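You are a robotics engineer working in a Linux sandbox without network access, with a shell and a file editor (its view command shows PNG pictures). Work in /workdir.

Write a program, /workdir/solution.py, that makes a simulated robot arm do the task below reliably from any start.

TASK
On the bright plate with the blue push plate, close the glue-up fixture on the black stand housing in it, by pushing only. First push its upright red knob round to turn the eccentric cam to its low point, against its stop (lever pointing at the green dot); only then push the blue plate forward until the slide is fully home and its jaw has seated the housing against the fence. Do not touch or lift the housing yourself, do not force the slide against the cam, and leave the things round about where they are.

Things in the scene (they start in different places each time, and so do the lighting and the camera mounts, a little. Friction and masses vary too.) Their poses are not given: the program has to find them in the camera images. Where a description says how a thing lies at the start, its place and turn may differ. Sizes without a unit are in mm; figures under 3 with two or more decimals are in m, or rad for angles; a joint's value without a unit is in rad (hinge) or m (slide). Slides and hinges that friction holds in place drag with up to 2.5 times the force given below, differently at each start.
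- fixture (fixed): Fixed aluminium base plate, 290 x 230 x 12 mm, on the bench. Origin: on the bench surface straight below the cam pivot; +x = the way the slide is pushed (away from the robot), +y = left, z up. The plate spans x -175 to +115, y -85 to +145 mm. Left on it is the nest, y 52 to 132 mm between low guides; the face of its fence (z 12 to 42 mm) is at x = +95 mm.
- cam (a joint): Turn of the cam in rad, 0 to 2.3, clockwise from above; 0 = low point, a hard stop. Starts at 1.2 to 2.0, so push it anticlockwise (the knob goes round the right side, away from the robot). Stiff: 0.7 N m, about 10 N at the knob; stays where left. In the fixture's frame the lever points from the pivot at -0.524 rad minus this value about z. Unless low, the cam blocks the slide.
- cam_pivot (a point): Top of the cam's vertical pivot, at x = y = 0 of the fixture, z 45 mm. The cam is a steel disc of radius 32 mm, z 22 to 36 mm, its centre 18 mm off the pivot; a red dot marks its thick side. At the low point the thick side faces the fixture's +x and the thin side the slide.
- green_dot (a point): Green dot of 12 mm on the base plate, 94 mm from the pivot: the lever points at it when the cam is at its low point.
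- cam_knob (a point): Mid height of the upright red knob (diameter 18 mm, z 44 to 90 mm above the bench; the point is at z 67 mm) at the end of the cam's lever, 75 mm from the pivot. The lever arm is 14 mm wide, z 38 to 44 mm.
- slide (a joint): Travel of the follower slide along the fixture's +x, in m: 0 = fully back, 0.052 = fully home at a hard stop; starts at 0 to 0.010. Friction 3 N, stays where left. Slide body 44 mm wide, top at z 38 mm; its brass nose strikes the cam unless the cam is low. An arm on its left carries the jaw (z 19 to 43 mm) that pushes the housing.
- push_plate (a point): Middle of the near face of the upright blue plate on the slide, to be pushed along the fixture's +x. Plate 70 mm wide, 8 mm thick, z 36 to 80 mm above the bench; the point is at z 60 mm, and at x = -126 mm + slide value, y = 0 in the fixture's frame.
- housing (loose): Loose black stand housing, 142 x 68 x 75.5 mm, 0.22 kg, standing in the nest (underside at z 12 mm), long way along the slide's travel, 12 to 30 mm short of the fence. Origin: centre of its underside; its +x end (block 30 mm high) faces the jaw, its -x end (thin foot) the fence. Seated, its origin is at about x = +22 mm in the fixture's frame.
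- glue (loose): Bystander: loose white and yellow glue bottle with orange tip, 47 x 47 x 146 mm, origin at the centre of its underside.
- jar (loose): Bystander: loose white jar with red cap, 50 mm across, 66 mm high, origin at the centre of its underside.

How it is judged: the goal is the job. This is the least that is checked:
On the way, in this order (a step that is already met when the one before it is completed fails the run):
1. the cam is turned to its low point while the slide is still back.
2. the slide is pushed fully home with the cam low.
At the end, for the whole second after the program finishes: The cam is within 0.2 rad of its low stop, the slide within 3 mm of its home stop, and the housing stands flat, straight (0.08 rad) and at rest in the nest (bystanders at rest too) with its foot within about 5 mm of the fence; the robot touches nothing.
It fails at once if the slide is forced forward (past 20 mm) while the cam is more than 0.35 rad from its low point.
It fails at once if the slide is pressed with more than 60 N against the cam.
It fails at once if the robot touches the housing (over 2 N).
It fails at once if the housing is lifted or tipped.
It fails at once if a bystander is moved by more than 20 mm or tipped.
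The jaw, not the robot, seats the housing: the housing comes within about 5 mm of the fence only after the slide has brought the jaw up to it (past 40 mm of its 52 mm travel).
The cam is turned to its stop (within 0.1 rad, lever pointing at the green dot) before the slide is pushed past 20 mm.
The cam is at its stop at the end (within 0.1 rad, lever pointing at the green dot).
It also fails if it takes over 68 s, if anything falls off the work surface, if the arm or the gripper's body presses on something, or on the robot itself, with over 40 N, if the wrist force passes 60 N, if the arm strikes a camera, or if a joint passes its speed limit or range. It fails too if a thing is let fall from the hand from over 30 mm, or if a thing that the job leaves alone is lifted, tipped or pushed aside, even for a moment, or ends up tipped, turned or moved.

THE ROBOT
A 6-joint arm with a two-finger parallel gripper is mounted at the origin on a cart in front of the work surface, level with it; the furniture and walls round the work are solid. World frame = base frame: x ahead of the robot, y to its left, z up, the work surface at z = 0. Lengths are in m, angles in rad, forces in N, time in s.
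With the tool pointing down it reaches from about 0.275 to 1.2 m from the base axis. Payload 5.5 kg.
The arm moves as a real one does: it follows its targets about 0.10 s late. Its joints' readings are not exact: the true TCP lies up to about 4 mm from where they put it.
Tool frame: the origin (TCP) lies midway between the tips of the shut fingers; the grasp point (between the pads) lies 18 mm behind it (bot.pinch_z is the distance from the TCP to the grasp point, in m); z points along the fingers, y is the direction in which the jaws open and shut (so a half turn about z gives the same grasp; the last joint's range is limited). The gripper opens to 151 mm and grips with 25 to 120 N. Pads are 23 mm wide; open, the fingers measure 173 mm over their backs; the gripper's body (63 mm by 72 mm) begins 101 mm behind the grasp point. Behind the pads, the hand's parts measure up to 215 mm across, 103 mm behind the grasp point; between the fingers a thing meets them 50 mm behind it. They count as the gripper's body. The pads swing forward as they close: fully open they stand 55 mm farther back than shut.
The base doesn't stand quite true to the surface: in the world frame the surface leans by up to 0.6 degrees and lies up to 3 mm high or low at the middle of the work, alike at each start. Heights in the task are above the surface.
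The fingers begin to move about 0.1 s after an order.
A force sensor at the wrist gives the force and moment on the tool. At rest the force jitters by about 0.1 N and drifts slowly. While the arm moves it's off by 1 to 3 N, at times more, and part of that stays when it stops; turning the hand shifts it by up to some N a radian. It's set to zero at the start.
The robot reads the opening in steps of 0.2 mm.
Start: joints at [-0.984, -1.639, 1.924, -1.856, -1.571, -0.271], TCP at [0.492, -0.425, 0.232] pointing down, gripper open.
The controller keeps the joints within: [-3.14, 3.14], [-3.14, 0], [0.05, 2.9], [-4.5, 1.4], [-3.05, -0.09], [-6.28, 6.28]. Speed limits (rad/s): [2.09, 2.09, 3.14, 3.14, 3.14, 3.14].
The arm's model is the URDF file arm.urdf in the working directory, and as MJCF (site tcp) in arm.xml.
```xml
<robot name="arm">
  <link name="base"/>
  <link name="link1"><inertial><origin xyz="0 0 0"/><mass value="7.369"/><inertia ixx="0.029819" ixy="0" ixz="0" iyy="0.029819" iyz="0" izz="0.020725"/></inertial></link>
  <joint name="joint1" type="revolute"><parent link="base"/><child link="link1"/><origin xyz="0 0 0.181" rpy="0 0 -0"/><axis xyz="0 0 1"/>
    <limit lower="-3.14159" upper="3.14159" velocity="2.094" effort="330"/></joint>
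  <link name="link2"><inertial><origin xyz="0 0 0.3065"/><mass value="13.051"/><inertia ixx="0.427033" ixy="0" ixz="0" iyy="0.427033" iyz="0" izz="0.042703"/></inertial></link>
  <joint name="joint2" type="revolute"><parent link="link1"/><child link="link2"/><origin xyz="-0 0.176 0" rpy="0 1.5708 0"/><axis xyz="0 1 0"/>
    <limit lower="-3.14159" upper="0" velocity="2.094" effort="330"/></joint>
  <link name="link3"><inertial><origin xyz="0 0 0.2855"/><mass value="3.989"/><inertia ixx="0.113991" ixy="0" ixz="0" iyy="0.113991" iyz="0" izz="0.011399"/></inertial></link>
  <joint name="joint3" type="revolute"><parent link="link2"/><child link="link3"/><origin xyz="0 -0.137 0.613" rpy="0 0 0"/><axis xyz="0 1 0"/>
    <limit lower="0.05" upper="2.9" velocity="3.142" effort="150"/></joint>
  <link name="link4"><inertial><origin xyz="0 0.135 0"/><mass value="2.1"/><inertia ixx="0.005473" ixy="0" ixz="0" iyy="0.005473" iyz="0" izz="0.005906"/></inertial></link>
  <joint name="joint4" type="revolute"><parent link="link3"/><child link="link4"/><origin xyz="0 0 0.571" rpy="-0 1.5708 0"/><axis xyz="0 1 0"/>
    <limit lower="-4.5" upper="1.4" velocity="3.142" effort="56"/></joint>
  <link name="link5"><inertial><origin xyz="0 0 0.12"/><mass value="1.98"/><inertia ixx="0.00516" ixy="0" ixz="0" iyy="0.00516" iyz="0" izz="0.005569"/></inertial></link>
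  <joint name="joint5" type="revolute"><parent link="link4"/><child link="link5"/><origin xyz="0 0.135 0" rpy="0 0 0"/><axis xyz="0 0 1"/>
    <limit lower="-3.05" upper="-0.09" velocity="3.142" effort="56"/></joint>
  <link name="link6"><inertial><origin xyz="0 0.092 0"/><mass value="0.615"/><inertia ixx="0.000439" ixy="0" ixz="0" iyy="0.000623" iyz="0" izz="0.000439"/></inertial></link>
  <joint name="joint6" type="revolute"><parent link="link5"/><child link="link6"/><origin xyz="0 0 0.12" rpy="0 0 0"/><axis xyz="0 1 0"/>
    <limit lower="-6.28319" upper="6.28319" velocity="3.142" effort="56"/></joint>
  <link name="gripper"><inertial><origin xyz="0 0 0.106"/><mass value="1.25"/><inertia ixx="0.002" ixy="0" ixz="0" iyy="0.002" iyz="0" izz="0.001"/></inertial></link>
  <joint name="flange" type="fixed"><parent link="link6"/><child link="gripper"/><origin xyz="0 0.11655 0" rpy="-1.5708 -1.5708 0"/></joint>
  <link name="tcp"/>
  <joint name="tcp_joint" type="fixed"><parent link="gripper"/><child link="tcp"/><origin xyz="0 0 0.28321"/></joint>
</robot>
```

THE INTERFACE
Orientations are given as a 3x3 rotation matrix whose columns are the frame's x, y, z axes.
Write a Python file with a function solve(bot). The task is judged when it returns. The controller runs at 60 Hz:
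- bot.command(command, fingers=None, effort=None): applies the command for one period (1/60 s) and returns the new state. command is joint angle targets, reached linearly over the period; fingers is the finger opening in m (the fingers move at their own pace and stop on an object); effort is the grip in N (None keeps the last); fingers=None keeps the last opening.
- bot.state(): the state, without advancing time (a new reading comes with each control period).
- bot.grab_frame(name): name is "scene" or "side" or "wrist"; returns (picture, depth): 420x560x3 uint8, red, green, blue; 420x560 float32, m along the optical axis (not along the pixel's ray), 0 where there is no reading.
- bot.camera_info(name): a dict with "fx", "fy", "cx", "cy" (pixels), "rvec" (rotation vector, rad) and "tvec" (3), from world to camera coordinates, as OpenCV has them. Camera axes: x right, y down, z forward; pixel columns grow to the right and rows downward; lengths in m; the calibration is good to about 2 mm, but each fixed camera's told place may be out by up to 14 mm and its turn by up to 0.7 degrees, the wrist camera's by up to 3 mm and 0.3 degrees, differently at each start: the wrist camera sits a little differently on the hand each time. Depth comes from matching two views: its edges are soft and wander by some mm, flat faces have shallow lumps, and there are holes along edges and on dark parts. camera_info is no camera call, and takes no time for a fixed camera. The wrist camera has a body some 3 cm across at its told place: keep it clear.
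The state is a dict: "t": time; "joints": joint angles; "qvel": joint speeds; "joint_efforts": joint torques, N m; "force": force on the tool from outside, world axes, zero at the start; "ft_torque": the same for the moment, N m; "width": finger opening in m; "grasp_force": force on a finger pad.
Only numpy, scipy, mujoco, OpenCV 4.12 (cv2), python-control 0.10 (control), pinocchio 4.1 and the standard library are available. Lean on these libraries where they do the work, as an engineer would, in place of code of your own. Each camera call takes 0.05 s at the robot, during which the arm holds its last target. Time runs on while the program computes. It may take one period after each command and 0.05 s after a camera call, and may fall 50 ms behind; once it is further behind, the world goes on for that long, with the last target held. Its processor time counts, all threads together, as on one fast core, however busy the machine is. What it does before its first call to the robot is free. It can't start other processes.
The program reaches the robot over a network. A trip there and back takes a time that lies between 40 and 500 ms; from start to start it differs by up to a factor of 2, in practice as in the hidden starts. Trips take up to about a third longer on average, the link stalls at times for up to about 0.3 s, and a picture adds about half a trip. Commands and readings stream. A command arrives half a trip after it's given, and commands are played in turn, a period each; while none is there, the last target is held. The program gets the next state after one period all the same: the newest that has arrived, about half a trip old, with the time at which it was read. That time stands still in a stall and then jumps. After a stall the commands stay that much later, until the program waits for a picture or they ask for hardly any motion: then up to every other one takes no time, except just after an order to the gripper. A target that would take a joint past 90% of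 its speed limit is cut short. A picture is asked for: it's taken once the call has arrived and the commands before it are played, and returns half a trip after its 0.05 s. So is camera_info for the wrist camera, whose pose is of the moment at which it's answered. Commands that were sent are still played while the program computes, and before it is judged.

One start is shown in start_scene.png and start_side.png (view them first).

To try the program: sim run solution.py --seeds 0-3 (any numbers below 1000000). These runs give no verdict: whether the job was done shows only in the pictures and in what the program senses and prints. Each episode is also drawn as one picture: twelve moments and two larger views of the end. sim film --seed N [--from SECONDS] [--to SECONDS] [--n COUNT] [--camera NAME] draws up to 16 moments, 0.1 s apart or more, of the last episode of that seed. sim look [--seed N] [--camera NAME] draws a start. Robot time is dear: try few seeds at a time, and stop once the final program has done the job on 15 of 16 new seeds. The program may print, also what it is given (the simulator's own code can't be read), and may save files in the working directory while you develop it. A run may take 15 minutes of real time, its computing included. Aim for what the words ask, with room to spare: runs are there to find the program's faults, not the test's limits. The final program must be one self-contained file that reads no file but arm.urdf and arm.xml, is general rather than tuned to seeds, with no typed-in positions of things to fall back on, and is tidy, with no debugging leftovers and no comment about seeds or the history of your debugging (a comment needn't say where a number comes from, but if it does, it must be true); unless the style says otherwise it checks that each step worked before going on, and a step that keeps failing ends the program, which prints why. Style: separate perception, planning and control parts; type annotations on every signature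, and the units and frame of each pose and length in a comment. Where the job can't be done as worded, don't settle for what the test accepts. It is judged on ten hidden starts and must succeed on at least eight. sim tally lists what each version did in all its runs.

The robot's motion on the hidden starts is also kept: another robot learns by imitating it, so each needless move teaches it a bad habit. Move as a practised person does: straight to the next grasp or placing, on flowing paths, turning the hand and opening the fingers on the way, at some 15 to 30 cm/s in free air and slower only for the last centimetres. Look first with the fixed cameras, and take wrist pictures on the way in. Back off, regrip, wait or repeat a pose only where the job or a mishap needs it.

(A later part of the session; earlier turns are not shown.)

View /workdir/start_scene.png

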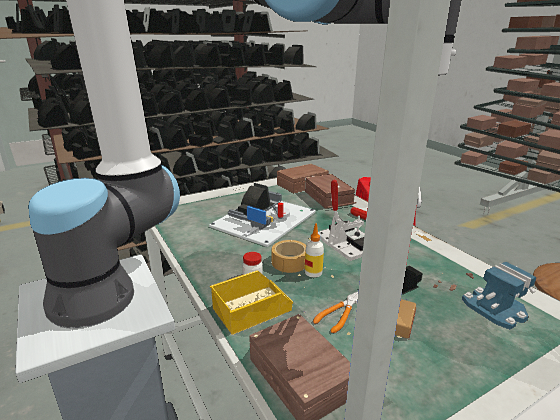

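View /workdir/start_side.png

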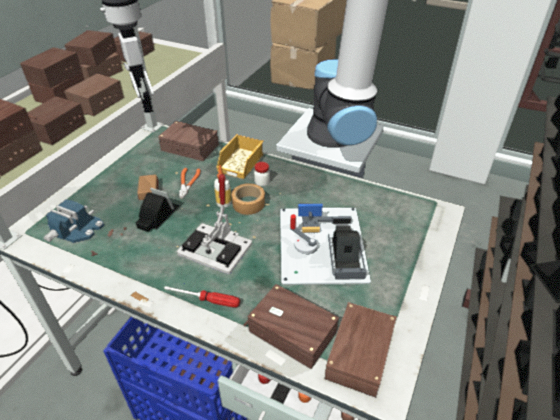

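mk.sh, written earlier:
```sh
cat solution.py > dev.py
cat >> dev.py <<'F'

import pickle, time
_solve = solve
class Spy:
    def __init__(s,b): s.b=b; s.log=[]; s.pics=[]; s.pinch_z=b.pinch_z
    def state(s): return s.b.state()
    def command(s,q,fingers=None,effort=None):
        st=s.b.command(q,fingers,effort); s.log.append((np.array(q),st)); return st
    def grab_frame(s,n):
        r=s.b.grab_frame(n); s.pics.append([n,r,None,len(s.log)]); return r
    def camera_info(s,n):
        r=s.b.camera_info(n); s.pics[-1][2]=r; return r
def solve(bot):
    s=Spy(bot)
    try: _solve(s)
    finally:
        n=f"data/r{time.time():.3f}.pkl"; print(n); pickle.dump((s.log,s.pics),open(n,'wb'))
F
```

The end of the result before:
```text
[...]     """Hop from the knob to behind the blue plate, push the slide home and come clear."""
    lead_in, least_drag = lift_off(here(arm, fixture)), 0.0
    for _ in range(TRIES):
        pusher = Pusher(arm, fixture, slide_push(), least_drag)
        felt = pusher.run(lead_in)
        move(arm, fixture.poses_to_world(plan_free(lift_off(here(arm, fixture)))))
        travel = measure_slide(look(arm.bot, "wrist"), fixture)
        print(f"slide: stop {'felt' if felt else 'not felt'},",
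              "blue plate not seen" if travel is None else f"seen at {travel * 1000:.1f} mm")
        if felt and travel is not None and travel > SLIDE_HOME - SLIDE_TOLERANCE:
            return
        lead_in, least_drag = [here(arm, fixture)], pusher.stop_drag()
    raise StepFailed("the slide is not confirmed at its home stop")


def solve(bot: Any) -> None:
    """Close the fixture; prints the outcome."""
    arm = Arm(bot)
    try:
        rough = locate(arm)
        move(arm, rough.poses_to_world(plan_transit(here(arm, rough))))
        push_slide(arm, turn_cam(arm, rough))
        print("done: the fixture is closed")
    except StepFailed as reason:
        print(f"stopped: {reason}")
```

```bash
cd /workdir; sim run solution.py --seeds 100-107 | grep -v drawn | sed 's/peaks (.*limit)://'
```

```text
seed 100: ran (16.09 s, 0.12 s of it while the program computed)
   {'wrist_N': 21.63, 'joint_speed': 0.49}
  printed:
    cam: stop felt, seen 0.006 rad from its low point
    slide: stop felt, seen at 50.4 mm
    done: the fixture is closed
seed 101: ran (16.11 s)
   {'wrist_N': 22.08, 'joint_speed': 0.4}
  printed:
    cam: stop felt, seen -0.002 rad from its low point
    slide: stop felt, seen at 51.0 mm
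    done: the fixture is closed
seed 102: ran (16.32 s, 0.16 s of it while the program computed)
   {'wrist_N': 24.24, 'joint_speed': 0.4}
  printed:
    cam: stop felt, seen -0.006 rad from its low point
    slide: stop felt, seen at 49.7 mm
    done: the fixture is closed
seed 103: ran (16.15 s, 0.11 s of it while the program computed)
   {'wrist_N': 23.64, 'joint_speed': 0.36}
  printed:
    cam: stop felt, seen -0.008 rad from its low point
    slide: stop felt, seen at 51.1 mm
    done: the fixture is closed
seed 104: ran (15.19 s)
   {'wrist_N': 22.66, 'joint_speed': 0.39}
  printed:
    cam: stop felt, seen -0.003 rad from its low point
    slide: stop felt, seen at 51.5 mm
    done: the fixture is closed
seed 105: ran (16.57 s, 0.17 s of it while the program computed)
   {'wrist_N': 22.33, 'joint_speed': 0.4}
  printed:
    cam: stop felt, seen -0.009 rad from its low point
    slide: stop felt, seen at 50.4 mm
    done: the fixture is closed
seed 106: ran (15.97 s)
   {'wrist_N': 22.97, 'joint_speed': 0.43}
  printed:
    cam: stop felt, seen -0.008 rad from its low point
    slide: stop felt, seen at 51.9 mm
    done: the fixture is closed
seed 107: ran (14.97 s, 0.05 s of it while the program computed)
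   {'wrist_N': 22.46, 'joint_speed': 0.38}
  printed:
    cam: stop felt, seen 0.004 rad from its low point
    slide: stop felt, seen at 51.5 mm
    done: the fixture is closed
8 run
```

```bash
cd /workdir; sim run solution.py --seeds 108-115 | grep -v drawn | sed 's/peaks (.*limit)://'
python - <<'E'
import glob,cv2,numpy as np
W=[];S=[]
for s in range(100,116):
    im=cv2.imread(sorted(glob.glob(f'pics/film_*_{s}.png'))[-1]);W.append(im[675:975,60:520]);S.append(im[790:1050,740:1160])
for n,L in(('a',W),('b',S)):cv2.imwrite(n+'.png',np.vstack([np.hstack(L[i:i+4]) for i in range(0,16,4)]))
E
sim film --seed 102 --from 3.5 --to 15 --n 16 --camera side; sim tally
```

View /workdir/a.png

View /workdir/b.png

```text
seed 108: ran (15.77 s, 0.05 s of it while the program computed)
   {'wrist_N': 26.16, 'joint_speed': 0.43}
  printed:
    cam: stop felt, seen 0.008 rad from its low point
    slide: stop felt, seen at 51.1 mm
    done: the fixture is closed
seed 109: ran (17.97 s, 0.1 s of it while the program computed)
   {'wrist_N': 24.61, 'joint_speed': 0.4}
  printed:
    cam: stop felt, seen -0.022 rad from its low point
    slide: stop felt, seen at 49.2 mm
    done: the fixture is closed
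seed 110: ran (15.18 s, 0.13 s of it while the program computed)
   {'wrist_N': 24.19, 'joint_speed': 0.4}
  printed:
    cam: stop felt, seen 0.008 rad from its low point
    slide: stop felt, seen at 50.8 mm
    done: the fixture is closed
seed 111: ran (15.9 s, 0.05 s of it while the program computed)
   {'wrist_N': 24.53, 'joint_speed': 0.41}
  printed:
    cam: stop felt, seen 0.002 rad from its low point
    slide: stop felt, seen at 51.2 mm
    done: the fixture is closed
seed 112: ran (16.1 s, 0.07 s of it while the program computed)
   {'wrist_N': 24.89, 'joint_speed': 0.44}
  printed:
    cam: stop felt, seen -0.006 rad from its low point
    slide: stop felt, seen at 50.3 mm
    done: the fixture is closed
seed 113: ran (16.08 s)
   {'wrist_N': 27.25, 'joint_speed': 0.43}
  printed:
    cam: stop felt, seen -0.019 rad from its low point
    slide: stop felt, seen at 49.9 mm
    done: the fixture is closed
seed 114: ran (15.81 s, 0.13 s of it while the program computed)
   {'wrist_N': 23.98, 'joint_speed': 0.35}
  printed:
    cam: stop felt, seen -0.003 rad from its low point
    slide: stop felt, seen at 50.3 mm
    done: the fixture is closed
seed 115: ran (15.78 s, 0.13 s of it while the program computed)
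   {'wrist_N': 26.11, 'joint_speed': 0.4}
  printed:
    cam: stop felt, seen -0.003 rad from its low point
    slide: stop felt, seen at 50.9 mm
    done: the fixture is closed
8 run
picture: /workdir/pics/part_0_102.png
version 1, grab.py: 6 runs, on seeds 0-5; peak wrist force 0 N, highest fall 0 mm, largest shift of a thing to be left alone 0 mm
version 2, g2.py: 4 runs, on seeds 4-7; peak wrist force 3 N, highest fall 0 mm, largest shift of a thing to be left alone 0 mm
version 3, dev.py: 2 runs, on seeds 4-5; peak wrist force 47 N, highest fall 0 mm, largest shift of a thing to be left alone 0 mm
version 4, dev.py: 6 runs, on seeds 0-5; peak wrist force 25 N, highest fall 0 mm, largest shift of a thing to be left alone 0 mm
version 5, fault.py: 2 runs, on seeds 10-11; peak wrist force 19 N, highest fall 0 mm, largest shift of a thing to be left alone 0 mm
version 6, solution.py as it stands: 16 runs, on seeds 100-115; peak wrist force 27 N, highest fall 0 mm, largest shift of a thing to be left alone 0 mm
```

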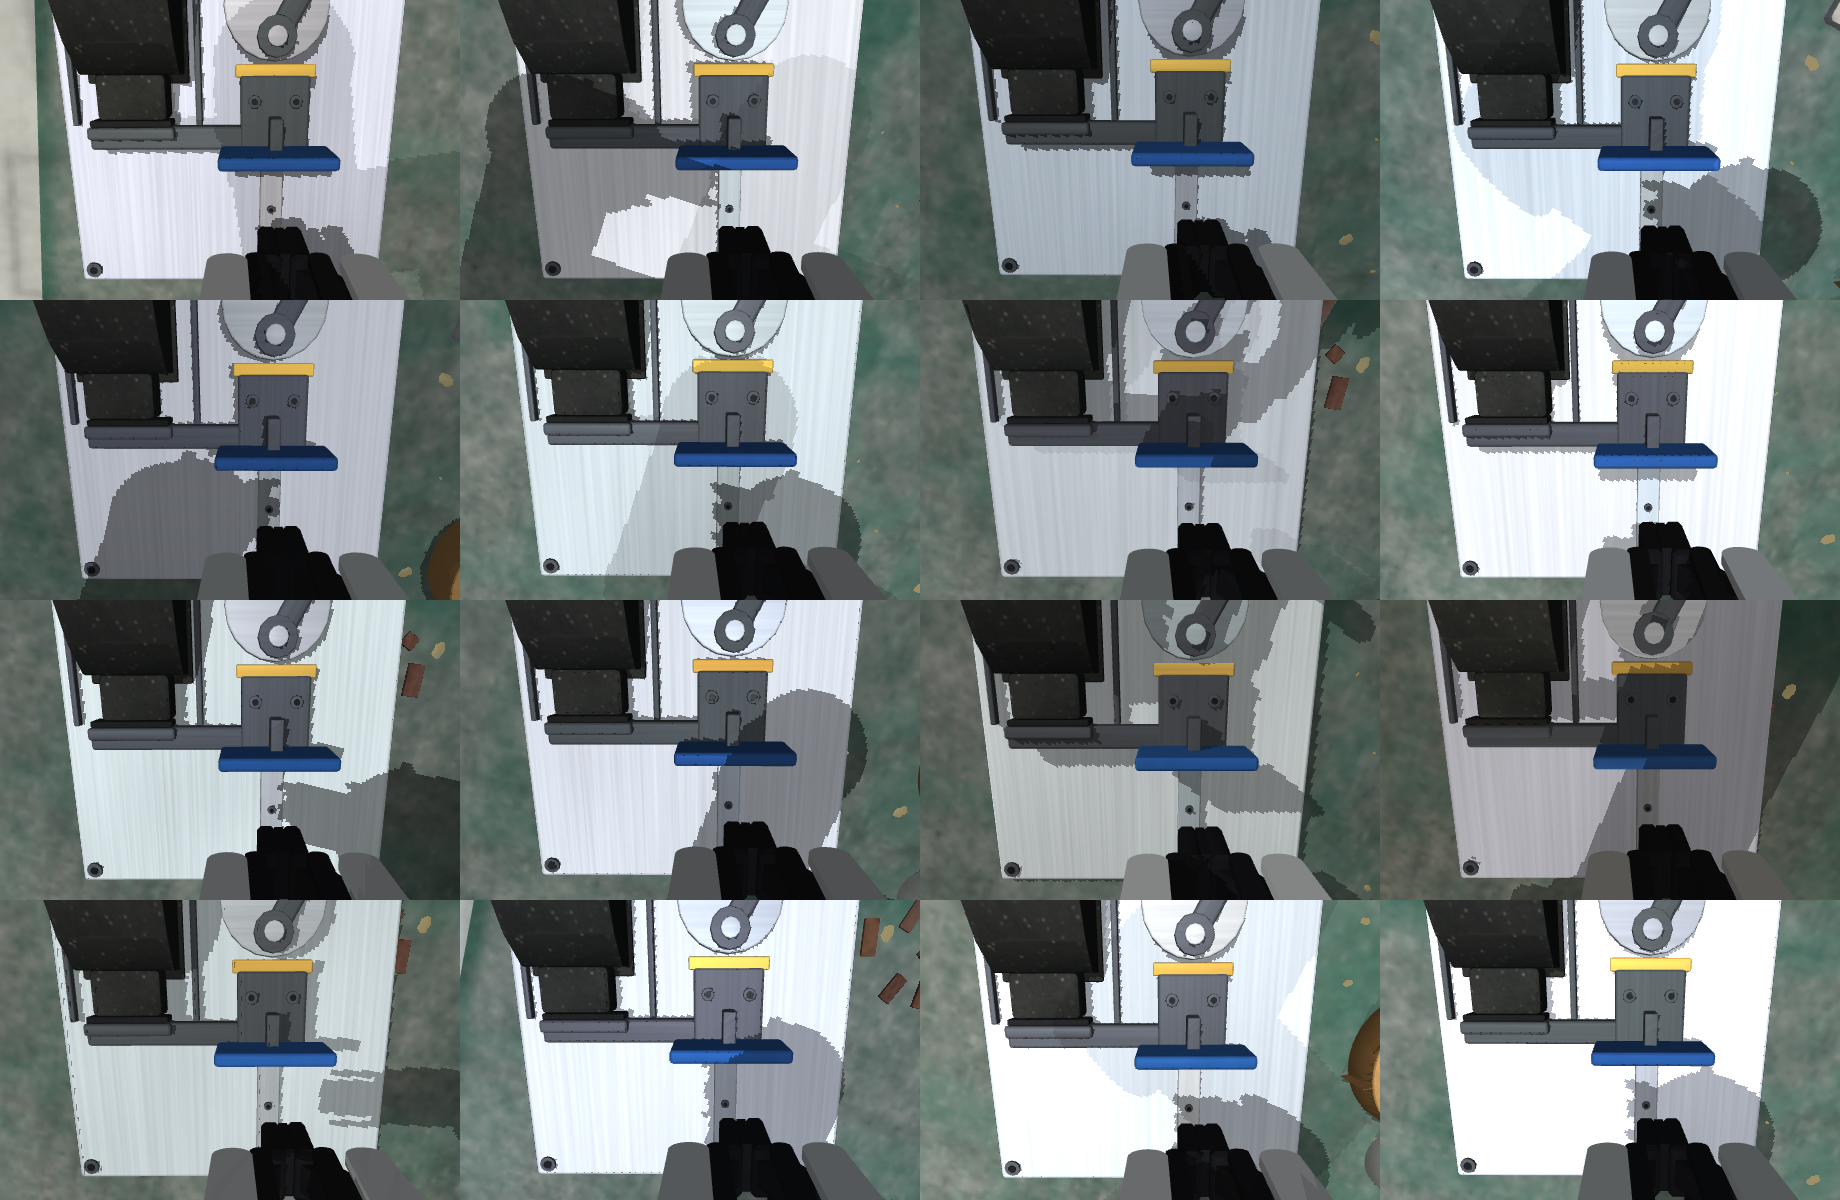

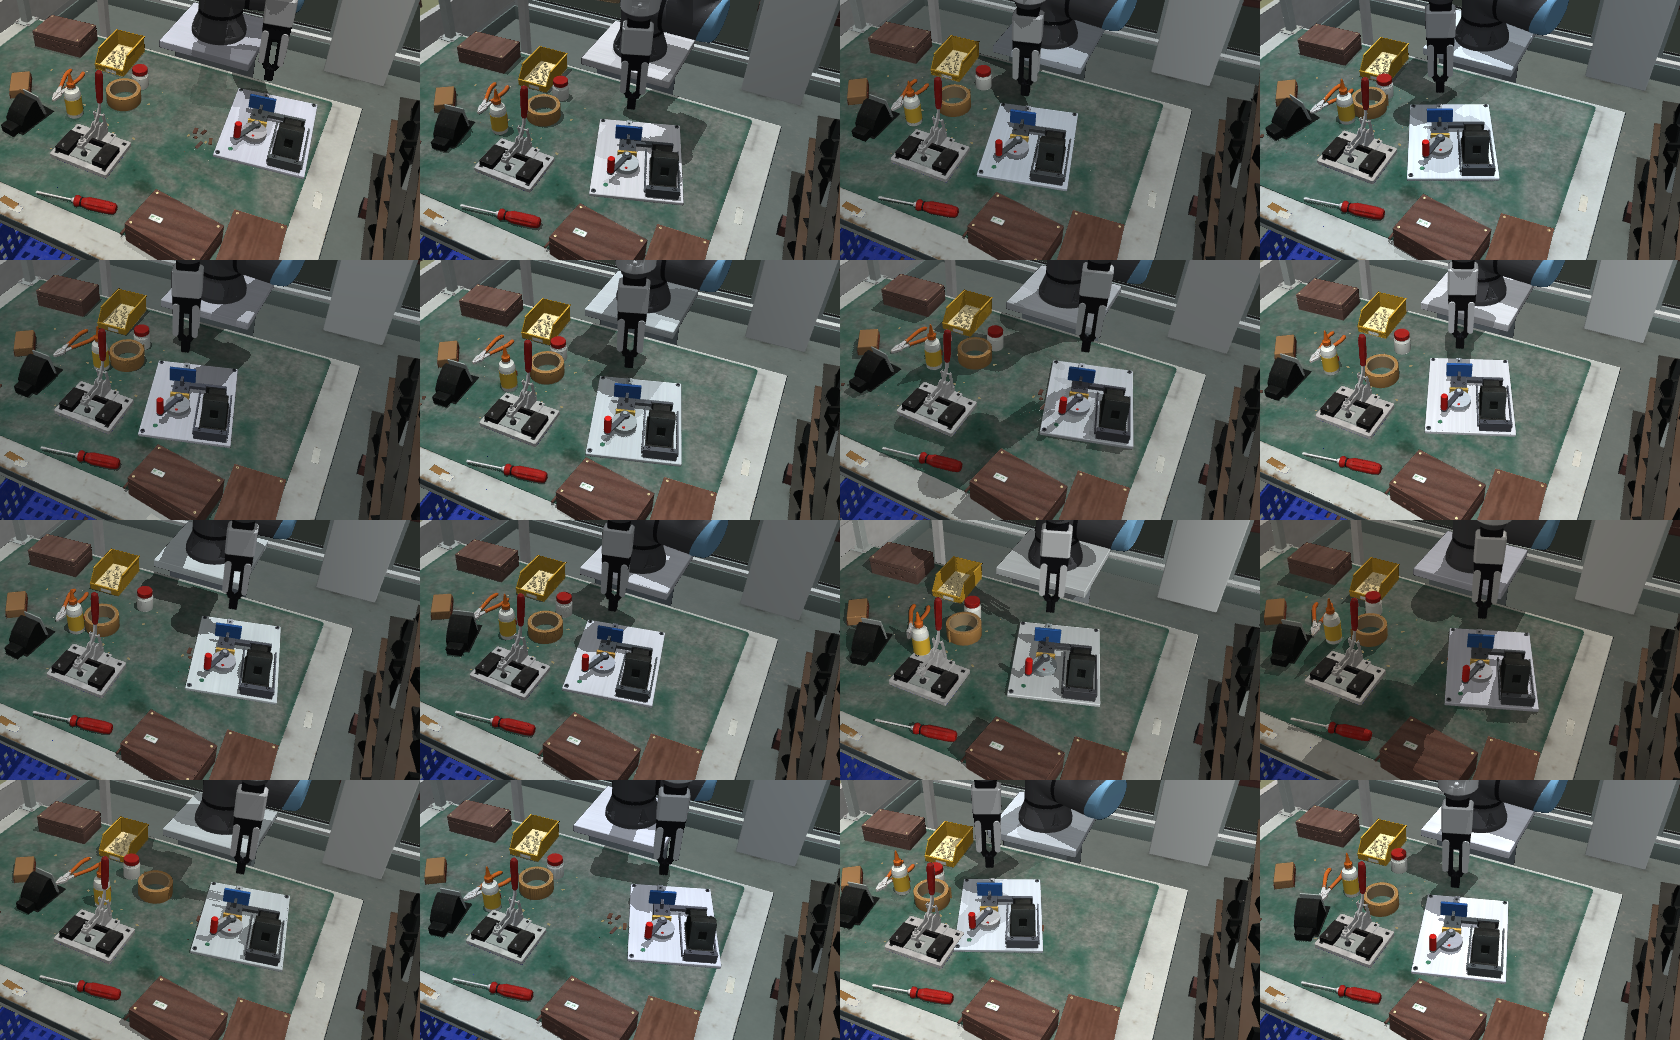

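```bash
cd /workdir; rm -rf data __pycache__ a.png b.png base.py g2.py grab.py v.py t.py p2.py p3.py p4.py pl.py dev.py fault.py mk.sh; ls; grep -n -i "dbg\|seed" solution.py
```

```text
arm.urdf
arm.xml
pics
solution.py
start_scene.png
start_side.png
```

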